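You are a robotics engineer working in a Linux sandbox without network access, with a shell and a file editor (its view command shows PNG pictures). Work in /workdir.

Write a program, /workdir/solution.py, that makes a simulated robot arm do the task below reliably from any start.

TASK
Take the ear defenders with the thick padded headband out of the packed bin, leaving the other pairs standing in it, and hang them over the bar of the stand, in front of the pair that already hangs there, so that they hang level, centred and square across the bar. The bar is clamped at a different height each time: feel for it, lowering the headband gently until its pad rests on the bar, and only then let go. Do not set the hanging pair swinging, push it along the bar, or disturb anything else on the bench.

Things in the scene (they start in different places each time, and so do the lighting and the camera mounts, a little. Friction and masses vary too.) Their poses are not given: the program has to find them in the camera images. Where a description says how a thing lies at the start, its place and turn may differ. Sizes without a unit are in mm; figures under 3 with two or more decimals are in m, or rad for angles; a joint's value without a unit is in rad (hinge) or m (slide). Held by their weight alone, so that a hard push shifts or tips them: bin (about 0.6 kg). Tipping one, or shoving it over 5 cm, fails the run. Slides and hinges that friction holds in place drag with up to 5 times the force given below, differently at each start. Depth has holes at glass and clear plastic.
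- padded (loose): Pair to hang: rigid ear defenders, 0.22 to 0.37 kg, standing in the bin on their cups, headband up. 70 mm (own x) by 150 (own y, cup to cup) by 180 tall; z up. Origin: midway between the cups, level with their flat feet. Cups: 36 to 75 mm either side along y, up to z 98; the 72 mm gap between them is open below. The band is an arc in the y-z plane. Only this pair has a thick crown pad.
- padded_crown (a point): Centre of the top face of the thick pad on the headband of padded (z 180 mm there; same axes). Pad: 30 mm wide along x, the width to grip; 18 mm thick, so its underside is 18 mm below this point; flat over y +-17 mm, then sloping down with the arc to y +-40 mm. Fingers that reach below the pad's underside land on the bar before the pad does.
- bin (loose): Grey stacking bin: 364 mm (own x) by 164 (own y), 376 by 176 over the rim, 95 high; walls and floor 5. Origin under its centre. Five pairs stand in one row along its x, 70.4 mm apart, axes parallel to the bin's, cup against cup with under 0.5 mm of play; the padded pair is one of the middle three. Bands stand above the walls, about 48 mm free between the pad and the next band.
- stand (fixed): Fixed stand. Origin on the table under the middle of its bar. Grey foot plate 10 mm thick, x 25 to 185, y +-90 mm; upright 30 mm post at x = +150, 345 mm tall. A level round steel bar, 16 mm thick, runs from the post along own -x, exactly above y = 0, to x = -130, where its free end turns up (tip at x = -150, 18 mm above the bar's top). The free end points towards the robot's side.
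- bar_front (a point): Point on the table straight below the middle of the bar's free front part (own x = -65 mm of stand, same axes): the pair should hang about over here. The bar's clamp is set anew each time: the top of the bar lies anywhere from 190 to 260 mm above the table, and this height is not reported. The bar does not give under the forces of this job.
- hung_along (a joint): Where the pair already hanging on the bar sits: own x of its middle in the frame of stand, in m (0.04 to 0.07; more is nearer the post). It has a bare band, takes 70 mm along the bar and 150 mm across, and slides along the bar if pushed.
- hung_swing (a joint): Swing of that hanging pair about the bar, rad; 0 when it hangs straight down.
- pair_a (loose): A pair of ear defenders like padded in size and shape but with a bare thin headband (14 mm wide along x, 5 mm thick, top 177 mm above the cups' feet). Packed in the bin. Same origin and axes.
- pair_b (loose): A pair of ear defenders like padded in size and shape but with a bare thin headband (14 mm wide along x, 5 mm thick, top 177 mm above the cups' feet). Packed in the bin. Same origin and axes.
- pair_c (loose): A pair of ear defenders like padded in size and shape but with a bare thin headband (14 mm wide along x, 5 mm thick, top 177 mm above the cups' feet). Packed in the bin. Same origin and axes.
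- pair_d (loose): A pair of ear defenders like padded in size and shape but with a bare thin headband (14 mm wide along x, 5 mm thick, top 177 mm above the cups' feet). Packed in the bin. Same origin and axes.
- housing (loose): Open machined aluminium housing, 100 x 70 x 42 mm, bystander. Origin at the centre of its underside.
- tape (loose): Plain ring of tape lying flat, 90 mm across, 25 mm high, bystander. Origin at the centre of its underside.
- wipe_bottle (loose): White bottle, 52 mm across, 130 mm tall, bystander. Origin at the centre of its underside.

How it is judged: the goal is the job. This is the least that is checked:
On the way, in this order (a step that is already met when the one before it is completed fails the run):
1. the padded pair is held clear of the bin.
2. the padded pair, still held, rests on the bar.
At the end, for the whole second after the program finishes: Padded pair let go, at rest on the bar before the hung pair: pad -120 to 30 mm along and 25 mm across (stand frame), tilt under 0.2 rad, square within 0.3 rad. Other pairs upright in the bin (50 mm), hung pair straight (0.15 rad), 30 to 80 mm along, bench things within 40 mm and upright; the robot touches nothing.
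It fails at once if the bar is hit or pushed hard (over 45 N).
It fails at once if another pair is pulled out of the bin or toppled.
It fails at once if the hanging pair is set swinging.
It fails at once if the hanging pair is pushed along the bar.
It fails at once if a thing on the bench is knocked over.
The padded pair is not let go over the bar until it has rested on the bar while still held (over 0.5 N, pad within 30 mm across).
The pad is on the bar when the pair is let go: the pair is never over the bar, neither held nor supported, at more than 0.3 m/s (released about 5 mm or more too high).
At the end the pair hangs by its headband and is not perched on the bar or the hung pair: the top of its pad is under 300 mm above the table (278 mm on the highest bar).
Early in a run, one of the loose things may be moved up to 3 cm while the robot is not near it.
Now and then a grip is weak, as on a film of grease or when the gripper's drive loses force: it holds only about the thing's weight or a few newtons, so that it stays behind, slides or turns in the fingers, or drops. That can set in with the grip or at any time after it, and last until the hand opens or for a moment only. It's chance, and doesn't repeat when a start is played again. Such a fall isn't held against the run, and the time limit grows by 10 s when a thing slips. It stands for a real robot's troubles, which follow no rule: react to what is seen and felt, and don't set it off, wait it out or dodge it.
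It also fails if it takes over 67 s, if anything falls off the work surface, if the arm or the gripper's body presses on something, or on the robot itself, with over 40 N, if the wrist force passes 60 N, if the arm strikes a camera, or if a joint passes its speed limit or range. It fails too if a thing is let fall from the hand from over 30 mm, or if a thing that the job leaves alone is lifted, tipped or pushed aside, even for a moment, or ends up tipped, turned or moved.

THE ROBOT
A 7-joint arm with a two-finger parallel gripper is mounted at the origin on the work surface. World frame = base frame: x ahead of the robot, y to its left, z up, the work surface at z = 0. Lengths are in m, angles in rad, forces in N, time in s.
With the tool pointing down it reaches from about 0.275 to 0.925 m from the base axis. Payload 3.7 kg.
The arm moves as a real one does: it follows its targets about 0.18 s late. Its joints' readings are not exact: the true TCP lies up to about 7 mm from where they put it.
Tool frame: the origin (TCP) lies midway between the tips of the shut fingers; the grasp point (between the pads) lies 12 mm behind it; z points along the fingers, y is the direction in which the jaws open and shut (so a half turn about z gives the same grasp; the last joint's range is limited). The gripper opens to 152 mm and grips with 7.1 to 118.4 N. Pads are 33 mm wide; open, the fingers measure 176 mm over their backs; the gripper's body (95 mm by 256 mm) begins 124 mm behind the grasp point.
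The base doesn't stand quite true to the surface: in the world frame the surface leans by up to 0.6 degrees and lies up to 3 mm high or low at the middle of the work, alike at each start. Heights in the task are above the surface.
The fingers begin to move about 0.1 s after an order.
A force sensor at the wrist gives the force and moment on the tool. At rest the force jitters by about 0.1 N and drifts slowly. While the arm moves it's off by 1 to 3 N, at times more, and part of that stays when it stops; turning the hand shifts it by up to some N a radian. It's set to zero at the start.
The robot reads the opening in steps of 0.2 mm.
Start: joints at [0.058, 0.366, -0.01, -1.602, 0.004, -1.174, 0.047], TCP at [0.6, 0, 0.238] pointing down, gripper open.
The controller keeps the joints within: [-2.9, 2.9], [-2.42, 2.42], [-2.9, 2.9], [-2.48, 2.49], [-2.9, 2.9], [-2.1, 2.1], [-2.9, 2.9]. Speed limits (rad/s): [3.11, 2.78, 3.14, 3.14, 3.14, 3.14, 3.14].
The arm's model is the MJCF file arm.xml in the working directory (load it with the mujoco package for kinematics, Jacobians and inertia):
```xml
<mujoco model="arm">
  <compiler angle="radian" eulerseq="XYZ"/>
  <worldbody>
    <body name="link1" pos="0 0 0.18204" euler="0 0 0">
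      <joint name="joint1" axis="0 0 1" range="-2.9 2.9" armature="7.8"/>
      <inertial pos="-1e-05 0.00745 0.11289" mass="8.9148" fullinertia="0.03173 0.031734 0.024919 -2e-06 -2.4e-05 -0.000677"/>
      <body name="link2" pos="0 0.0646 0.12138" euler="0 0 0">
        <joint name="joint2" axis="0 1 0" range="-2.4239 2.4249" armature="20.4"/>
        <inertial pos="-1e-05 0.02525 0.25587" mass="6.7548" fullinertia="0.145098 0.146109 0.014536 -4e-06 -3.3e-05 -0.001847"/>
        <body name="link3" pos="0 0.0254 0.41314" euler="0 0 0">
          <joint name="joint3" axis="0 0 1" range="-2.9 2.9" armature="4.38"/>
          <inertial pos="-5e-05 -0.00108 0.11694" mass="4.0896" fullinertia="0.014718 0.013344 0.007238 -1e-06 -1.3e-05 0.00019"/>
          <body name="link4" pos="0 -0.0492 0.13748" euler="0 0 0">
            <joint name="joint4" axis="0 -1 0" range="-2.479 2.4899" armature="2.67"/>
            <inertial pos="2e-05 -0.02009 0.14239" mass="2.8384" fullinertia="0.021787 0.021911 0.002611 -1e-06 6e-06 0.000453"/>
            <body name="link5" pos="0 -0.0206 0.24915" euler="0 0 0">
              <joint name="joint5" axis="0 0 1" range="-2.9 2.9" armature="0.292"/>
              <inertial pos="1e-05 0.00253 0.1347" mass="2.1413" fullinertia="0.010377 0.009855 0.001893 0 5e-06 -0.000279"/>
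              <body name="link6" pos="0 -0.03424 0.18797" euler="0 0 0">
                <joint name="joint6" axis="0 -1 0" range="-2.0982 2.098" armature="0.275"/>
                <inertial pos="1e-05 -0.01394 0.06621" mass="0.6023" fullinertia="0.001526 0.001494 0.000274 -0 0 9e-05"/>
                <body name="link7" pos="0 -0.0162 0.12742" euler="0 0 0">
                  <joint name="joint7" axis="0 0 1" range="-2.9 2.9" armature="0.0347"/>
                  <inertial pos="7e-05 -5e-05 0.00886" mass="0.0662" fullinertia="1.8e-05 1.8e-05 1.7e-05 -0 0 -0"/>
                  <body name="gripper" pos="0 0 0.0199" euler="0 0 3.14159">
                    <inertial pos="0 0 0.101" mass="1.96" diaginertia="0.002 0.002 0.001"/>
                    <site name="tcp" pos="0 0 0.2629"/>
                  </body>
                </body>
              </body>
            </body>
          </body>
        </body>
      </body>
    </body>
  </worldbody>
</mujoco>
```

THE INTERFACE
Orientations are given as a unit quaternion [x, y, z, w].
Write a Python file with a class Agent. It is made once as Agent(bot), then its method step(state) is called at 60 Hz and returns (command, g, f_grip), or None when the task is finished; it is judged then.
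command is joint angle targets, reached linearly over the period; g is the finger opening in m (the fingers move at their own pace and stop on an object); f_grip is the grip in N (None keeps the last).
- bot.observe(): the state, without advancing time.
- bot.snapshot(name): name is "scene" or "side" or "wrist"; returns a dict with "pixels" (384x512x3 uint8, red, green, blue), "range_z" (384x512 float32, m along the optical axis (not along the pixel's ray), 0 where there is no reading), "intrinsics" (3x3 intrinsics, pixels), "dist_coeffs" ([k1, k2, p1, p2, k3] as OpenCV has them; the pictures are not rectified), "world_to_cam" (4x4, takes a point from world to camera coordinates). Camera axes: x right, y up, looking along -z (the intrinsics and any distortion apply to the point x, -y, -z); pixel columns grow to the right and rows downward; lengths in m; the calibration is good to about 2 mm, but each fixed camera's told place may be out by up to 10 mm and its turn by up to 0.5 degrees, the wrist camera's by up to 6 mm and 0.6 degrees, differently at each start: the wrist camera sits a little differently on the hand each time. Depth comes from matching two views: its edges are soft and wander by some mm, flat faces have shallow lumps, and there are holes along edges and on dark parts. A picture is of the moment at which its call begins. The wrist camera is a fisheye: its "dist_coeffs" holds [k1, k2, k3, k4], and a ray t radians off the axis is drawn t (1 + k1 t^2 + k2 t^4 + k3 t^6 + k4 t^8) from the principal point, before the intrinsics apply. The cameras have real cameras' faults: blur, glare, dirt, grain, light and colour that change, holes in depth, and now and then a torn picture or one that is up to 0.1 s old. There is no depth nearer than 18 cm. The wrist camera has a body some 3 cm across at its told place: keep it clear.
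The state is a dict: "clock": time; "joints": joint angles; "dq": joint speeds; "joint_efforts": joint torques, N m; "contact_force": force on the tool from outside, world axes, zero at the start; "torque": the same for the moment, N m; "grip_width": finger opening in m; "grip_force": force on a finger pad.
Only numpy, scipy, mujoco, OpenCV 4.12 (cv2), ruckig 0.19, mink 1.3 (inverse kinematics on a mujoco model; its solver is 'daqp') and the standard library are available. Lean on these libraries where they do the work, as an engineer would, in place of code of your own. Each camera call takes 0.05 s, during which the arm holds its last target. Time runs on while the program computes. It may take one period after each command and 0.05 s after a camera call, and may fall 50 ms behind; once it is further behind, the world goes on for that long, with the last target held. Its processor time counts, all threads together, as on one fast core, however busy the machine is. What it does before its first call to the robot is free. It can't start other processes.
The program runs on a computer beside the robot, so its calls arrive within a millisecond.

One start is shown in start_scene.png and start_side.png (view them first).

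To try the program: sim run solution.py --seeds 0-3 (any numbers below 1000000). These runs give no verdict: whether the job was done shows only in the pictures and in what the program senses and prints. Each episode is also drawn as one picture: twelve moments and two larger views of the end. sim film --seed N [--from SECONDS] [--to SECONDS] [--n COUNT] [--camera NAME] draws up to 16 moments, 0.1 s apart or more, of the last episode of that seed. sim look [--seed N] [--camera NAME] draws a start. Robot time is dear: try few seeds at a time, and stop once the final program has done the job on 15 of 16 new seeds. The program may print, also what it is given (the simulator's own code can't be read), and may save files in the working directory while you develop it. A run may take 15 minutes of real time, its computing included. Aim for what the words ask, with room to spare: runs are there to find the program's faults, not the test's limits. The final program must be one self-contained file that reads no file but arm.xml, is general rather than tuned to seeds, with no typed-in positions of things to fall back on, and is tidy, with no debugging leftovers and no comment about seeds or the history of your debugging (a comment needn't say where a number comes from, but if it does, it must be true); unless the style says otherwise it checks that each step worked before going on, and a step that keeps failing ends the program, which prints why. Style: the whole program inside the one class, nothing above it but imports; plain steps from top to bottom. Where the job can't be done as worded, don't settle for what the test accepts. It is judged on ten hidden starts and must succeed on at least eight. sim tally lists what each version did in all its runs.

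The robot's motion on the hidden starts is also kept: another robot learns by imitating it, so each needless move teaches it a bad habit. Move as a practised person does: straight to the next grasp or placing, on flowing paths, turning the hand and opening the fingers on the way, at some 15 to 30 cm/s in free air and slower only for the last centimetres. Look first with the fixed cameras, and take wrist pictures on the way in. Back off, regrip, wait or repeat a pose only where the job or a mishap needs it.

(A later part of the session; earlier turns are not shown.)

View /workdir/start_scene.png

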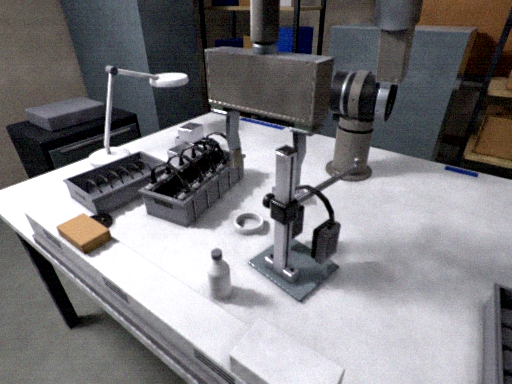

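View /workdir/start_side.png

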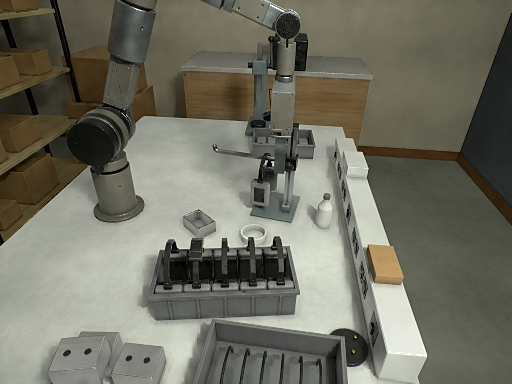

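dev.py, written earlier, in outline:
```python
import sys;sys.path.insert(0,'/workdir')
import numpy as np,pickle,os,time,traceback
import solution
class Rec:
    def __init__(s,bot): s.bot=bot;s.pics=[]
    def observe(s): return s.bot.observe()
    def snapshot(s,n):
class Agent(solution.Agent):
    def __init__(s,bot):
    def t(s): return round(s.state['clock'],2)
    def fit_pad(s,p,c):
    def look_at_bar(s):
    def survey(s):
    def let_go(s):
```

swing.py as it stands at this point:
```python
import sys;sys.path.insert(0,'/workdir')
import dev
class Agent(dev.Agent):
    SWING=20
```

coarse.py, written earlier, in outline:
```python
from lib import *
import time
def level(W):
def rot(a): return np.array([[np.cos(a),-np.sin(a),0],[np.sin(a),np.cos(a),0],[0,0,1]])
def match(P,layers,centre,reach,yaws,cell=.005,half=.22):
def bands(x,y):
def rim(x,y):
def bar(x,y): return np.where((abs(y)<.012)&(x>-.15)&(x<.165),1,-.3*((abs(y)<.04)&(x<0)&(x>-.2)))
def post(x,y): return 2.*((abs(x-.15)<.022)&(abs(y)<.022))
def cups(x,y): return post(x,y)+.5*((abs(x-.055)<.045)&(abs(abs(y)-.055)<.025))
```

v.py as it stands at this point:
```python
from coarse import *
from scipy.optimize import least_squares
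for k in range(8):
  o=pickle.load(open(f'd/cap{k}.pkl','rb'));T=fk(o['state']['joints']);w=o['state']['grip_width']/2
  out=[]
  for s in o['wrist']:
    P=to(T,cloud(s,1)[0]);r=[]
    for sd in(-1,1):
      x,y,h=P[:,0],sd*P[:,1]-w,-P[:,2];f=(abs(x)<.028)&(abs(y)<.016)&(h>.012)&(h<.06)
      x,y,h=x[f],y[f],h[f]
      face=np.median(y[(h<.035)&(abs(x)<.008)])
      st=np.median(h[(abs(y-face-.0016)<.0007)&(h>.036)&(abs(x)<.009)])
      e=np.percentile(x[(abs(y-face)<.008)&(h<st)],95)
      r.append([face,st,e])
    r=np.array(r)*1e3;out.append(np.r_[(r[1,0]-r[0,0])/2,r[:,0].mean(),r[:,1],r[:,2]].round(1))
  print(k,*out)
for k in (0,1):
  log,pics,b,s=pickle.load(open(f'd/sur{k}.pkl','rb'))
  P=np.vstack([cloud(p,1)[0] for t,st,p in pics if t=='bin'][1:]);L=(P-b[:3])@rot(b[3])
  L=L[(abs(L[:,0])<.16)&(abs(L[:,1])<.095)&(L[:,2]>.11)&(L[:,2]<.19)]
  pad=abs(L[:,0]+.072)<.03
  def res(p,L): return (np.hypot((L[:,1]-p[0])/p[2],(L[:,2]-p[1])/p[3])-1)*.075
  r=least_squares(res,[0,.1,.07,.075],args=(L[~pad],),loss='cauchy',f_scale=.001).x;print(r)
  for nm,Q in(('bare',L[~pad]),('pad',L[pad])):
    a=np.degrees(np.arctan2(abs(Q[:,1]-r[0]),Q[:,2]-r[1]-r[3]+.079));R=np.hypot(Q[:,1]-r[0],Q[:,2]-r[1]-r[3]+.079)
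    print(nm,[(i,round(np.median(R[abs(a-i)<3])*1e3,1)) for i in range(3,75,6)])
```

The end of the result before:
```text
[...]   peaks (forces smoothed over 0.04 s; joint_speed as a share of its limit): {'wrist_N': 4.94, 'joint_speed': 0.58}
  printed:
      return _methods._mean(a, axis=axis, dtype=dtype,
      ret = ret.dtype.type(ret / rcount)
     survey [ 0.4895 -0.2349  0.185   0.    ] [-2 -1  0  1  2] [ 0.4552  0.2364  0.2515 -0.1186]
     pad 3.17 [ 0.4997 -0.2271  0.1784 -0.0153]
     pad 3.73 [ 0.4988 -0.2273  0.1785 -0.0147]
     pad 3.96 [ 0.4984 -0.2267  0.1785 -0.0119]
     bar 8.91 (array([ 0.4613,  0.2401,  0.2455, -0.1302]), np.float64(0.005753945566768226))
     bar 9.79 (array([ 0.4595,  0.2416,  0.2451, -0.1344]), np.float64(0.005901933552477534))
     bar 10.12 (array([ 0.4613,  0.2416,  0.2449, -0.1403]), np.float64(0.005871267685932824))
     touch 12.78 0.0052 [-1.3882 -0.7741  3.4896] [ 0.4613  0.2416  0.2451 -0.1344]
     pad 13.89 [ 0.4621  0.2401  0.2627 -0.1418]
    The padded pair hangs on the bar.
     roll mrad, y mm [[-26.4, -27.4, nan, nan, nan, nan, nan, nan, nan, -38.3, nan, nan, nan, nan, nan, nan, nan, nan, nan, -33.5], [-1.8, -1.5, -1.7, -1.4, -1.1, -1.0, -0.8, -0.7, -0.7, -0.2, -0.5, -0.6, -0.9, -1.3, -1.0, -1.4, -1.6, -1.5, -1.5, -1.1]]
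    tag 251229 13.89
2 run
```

```bash
cd /workdir; cat > swing.py <<'E'
import sys;sys.path.insert(0,'/workdir')
import dev,numpy as np
class Agent(dev.Agent):
    def let_go(s):
        s.holding=False;s.opening=.1
        while s.state['grip_force']>1: yield
        t0=s.state['clock'];o=[]
        yield from s.wait(.15)
        for i in range(40):
            t=s.bot.observe()['clock']-t0;P=s.wrist_points();c=s.fit_bands(P,s.shifted(s.bar,z=s.PAD),np.array([0]))
            if c is not None:o.append([t,s.local(c[:3],s.bar)[1]*1e3*np.sign(s.turn)])
            yield
        t,y=np.array(o).T;best=[]
        for w in np.arange(4,12,.1):
            A=np.c_[np.cos(w*t),np.sin(w*t),t*0+1];c=np.linalg.lstsq(A,y,rcond=None)[0];best.append([np.std(y-A@c),w,*c])
        print('SW turn',np.sign(s.turn),'rms,w,cos,sin,mean',np.array(min(best)).round(2),'mount',s.mount,'tool-bar',s.local(s.tool()[:3,3],s.bar)[1]*1e3*np.sign(s.turn));print('SW',y.round(1).tolist())
E
sim run swing.py --seeds 32-37 2>&1 | grep -E "^seed.*ran|SW|weak|Trying|Stop|Error"
```

```text
    OSError: [Errno 27] File too large
    SW turn 1.0 rms,w,cos,sin,mean [  1.68   4.    -9.23   0.32 -36.12] mount [ 0.0011 -0.0009 -0.0032] tool-bar 0.8233951501089921
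    SW [-43.2, -40.8, -34.6, -26.4, -28.5, -28.8, -27.9, -26.9]
    OSError: [Errno 27] File too large
    OSError: [Errno 27] File too large
    SW turn 1.0 rms,w,cos,sin,mean [ 0.2   8.2   0.3   0.04 -0.42] mount [ 0.0064 -0.0001 -0.0026] tool-bar -0.11112172543241688
    SW [0.0, -0.2, -0.9, -0.9, -1.0, -0.2, -0.8, -0.2, -0.2, -0.2, -0.1, -0.3, -0.3, -0.2, -1.0, -1.0, -0.9, -0.3, -0.3, -0.3, -0.3, -0.2, -0.4, -0.2, -0.4, -0.9, -0.8, -0.5, -0.5, -0.5, -0.3, -0.2, -0.2, -0.1, -0.2, -0.4, -0.3, -0.3, -0.6, -0.8]
    OSError: [Errno 27] File too large
    SW turn -1.0 rms,w,cos,sin,mean [ 0.16  8.4   0.47  0.12 -0.5 ] mount [-0.0033 -0.0012 -0.0021] tool-bar 0.13221085904990523
    SW [0.2, -0.4, -1.0, -1.2, -1.1, -0.9, -0.6, -0.4, 0.1, -0.0, 0.1, -0.4, -0.6, -0.8, -1.1, -1.0, -0.6, -0.7, -0.7, -0.4, -0.0, -0.0, 0.0, -0.3, -0.6, -0.9, -0.9, -1.1, -0.8, -0.6, -0.2, -0.2, -0.2, -0.2, -0.6, -0.5, -0.6, -0.8, -0.8, -0.7]
    OSError: [Errno 27] File too large
    SW turn 1.0 rms,w,cos,sin,mean [ 0.15  8.7   0.46  0.22 -0.61] mount [-0.003   0.0015  0.0037] tool-bar 0.07007177584073057
    SW [0.1, -0.5, -1.0, -1.4, -1.2, -1.0, -0.8, -0.3, -0.2, -0.2, -0.1, -0.4, -0.6, -0.8, -1.3, -1.0, -1.1, -0.8, -0.5, -0.4, -0.3, 0.0, -0.2, -0.9, -1.0, -1.1, -1.0, -0.8, -0.8, -0.5, -0.2, -0.4, -0.1, -0.3, -0.6, -0.8, -1.0, -1.0, -0.7, -0.7]
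    OSError: [Errno 27] File too large
    SW turn -1.0 rms,w,cos,sin,mean [ 0.16 10.5   0.01  0.11 -0.98] mount [0.0023 0.0022 0.0025] tool-bar 0.5144470906804182
    SW [-0.3, -0.6, -1.1, -1.1, -1.4, -0.9, -1.0, -1.0, -0.9, -0.7, -0.8, -1.0, -0.9, -1.1, -1.0, -0.9, -0.8, -1.0, -1.1, -0.9, -0.9, -1.0, -1.0, -1.0, -0.9, -1.2, -0.9, -0.9, -0.9, -1.0, -1.1, -1.1, -1.0, -1.2, -0.9, -1.1, -1.1, -0.9, -1.1, -1.1]
    OSError: [Errno 27] File too large
    SW turn 1.0 rms,w,cos,sin,mean [ 0.31  8.6   0.17  0.11 -1.94] mount [-0.0007 -0.0009  0.0049] tool-bar -0.5913082889746144
    SW [-0.8, -1.7, -2.1, -2.2, -2.3, -2.0, -2.0, -1.8, -1.8, -1.0, -1.9, -2.0, -2.0, -2.1, -2.0, -2.0, -2.0, -1.9, -2.0, -1.8, -2.2, -2.0, -1.3, -1.4, -2.4, -2.3, -2.2, -2.3, -1.9, -2.3, -2.1, -1.7, -2.0, -2.1, -2.2, -2.3, -2.0, -1.4, -2.2, -2.2]
```

```bash
cd /workdir; ls -t pics | head -8; ls -lt d | head -8; sim tally | tail -20
```

```text
film_42_37.png
film_42_36.png
film_42_35.png
film_42_34.png
film_42_33.png
film_42_32.png
film_36_31.png
film_36_30.png
total 1139476
-rw-r--r-- 1 agent agent 67108864 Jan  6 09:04 run247495.pkl
-rw-r--r-- 1 agent agent 67108864 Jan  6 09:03 run161962.pkl
-rw-r--r-- 1 agent agent 67108864 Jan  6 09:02 run447801.pkl
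-rw-r--r-- 1 agent agent 67108864 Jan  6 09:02 run208318.pkl
-rw-r--r-- 1 agent agent 67108864 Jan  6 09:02 run273253.pkl
-rw-r--r-- 1 agent agent 67108864 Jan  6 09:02 run279552.pkl
-rw-r--r-- 1 agent agent 51452777 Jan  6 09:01 run524286.pkl
version 1, cap.py: 8 runs, on seeds 0-7; peak wrist force 0 N, highest fall 0 mm, largest shift of a thing to be left alone 0 mm
version 2, survey.py: 2 runs, on seeds 0,5; peak wrist force 21 N, highest fall 0 mm, largest shift of a thing to be left alone 0 mm
version 3, dev.py: 2 runs, on seeds 0,5; peak wrist force 12 N, highest fall 0 mm, largest shift of a thing to be left alone 4 mm
version 4, dev.py: 14 runs, on seeds 0-3,10-19; peak wrist force 8 N, highest fall 0 mm, largest shift of a thing to be left alone 2 mm
version 5, drop.py: 8 runs, on seeds 20-27; peak wrist force 5 N, highest fall 240 mm, largest shift of a thing to be left alone 26 mm
version 6, swing.py: 2 runs, on seeds 30-31; peak wrist force 7 N, highest fall 0 mm, largest shift of a thing to be left alone 2 mm
version 7, swing.py: 6 runs, on seeds 32-37; peak wrist force 21 N, highest fall 10 mm, largest shift of a thing to be left alone 2 mm
The program as it stands hasn't run.
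```

View /workdir/pics/film_42_32.png

```bash
cd /workdir; rm -f $(find d -size 65536k); sim run dev.py --seeds 32
```

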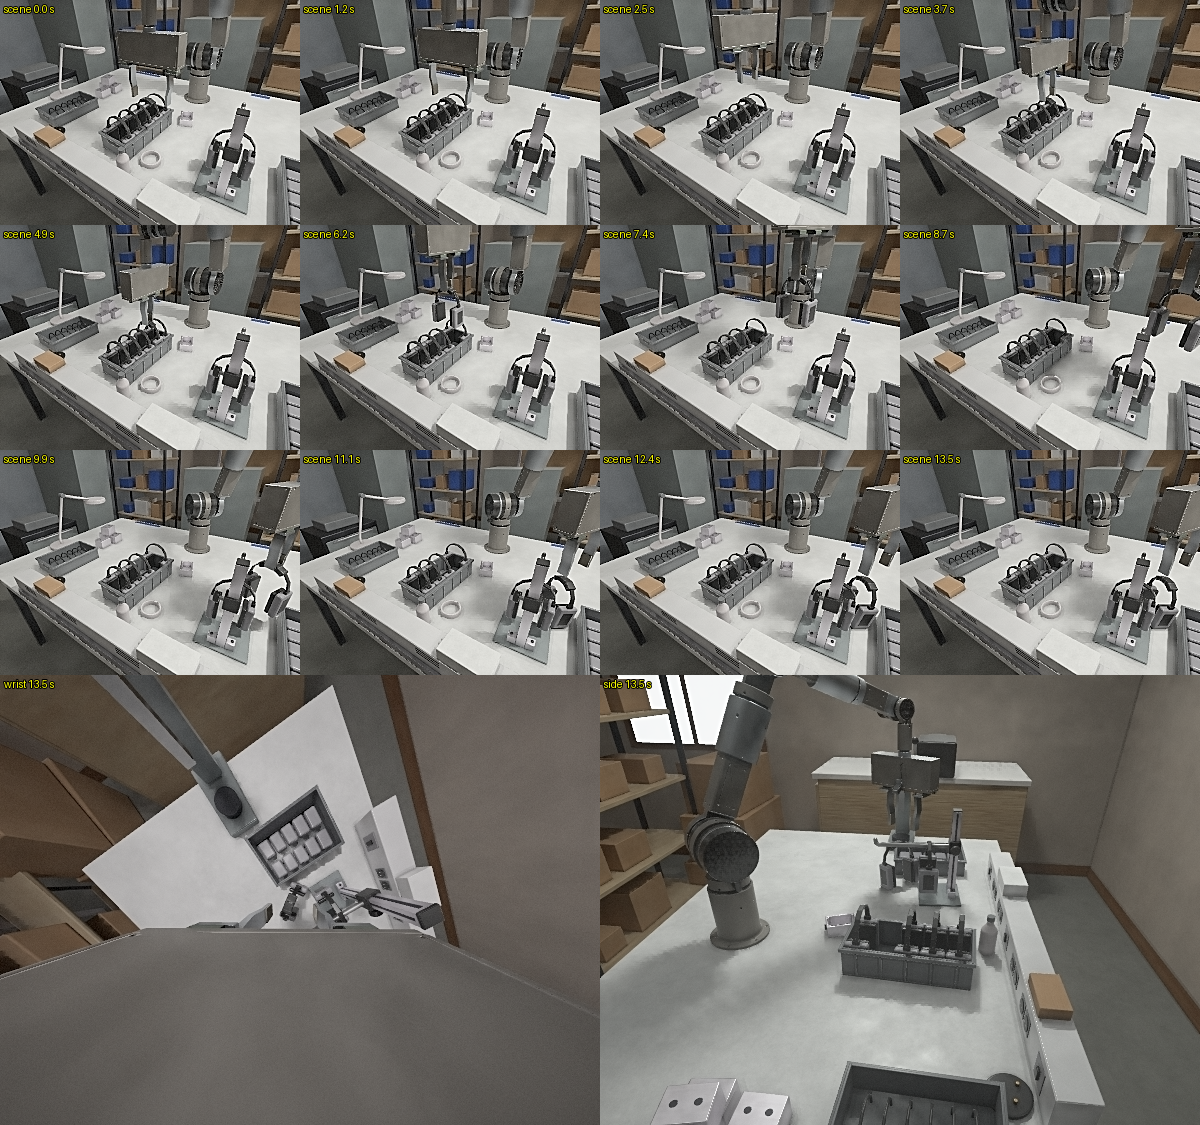

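```text
seed 32: ran (11.1 s, 0.57 s of it while the program computed)
  peaks (forces smoothed over 0.04 s; joint_speed as a share of its limit): {'wrist_N': 14.24, 'joint_speed': 0.5}
  printed:
     survey [ 0.4941 -0.0899  0.185   0.    ] [-1  0  1  2  3] [ 0.4915  0.4249  0.2076 -0.3761]
     pad 3.03 [ 0.4932 -0.0885  0.1788 -0.0913]
     pad 3.38 [ 0.4933 -0.0888  0.1788 -0.0887]
     pad 3.6 [ 0.4935 -0.0885  0.1789 -0.0898]
     bar 8.75 (array([ 0.4891,  0.4189,  0.2091, -0.4484]), np.float64(0.005906459533642161))
    Stopped: the pair has come down on something other than the bar
    tag 279552 9.65
seed 32 drawn, picture: /workdir/pics/film_43_32.png
1 run
```

```bash
cd /workdir; cat > v.py <<'E'
from coarse import *
log,pics=pickle.load(open('d/run279552.pkl','rb'))
print([p[0] for p in pics])
k=dict(x0=.3,x1=.85,y0=.1,y1=.6,res=.0012)
C=[np.vstack([level(cloud(p[2])[0]) for p in pics[3:7] if p[0]==n]) for n in('scene','side')]
W=cloud(pics[10][2],1)[0]
a=np.hstack([cv2.dilate(top(P,**k),np.ones((2,2))) for P in C+[W]])
b=np.hstack([pics[3][2]['pixels'],pics[5][2]['pixels'],pics[10][2]['pixels']])[...,::-1]
cv2.imwrite('t.png',np.vstack([cv2.resize(a,(1536,464)),b]))
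E
python v.py
```

View /workdir/t.png

```text
['wrist', 'wrist', 'wrist', 'scene', 'scene', 'side', 'side', 'wrist', 'wrist', 'wrist', 'wrist', 'wrist', 'scene', 'side']
```

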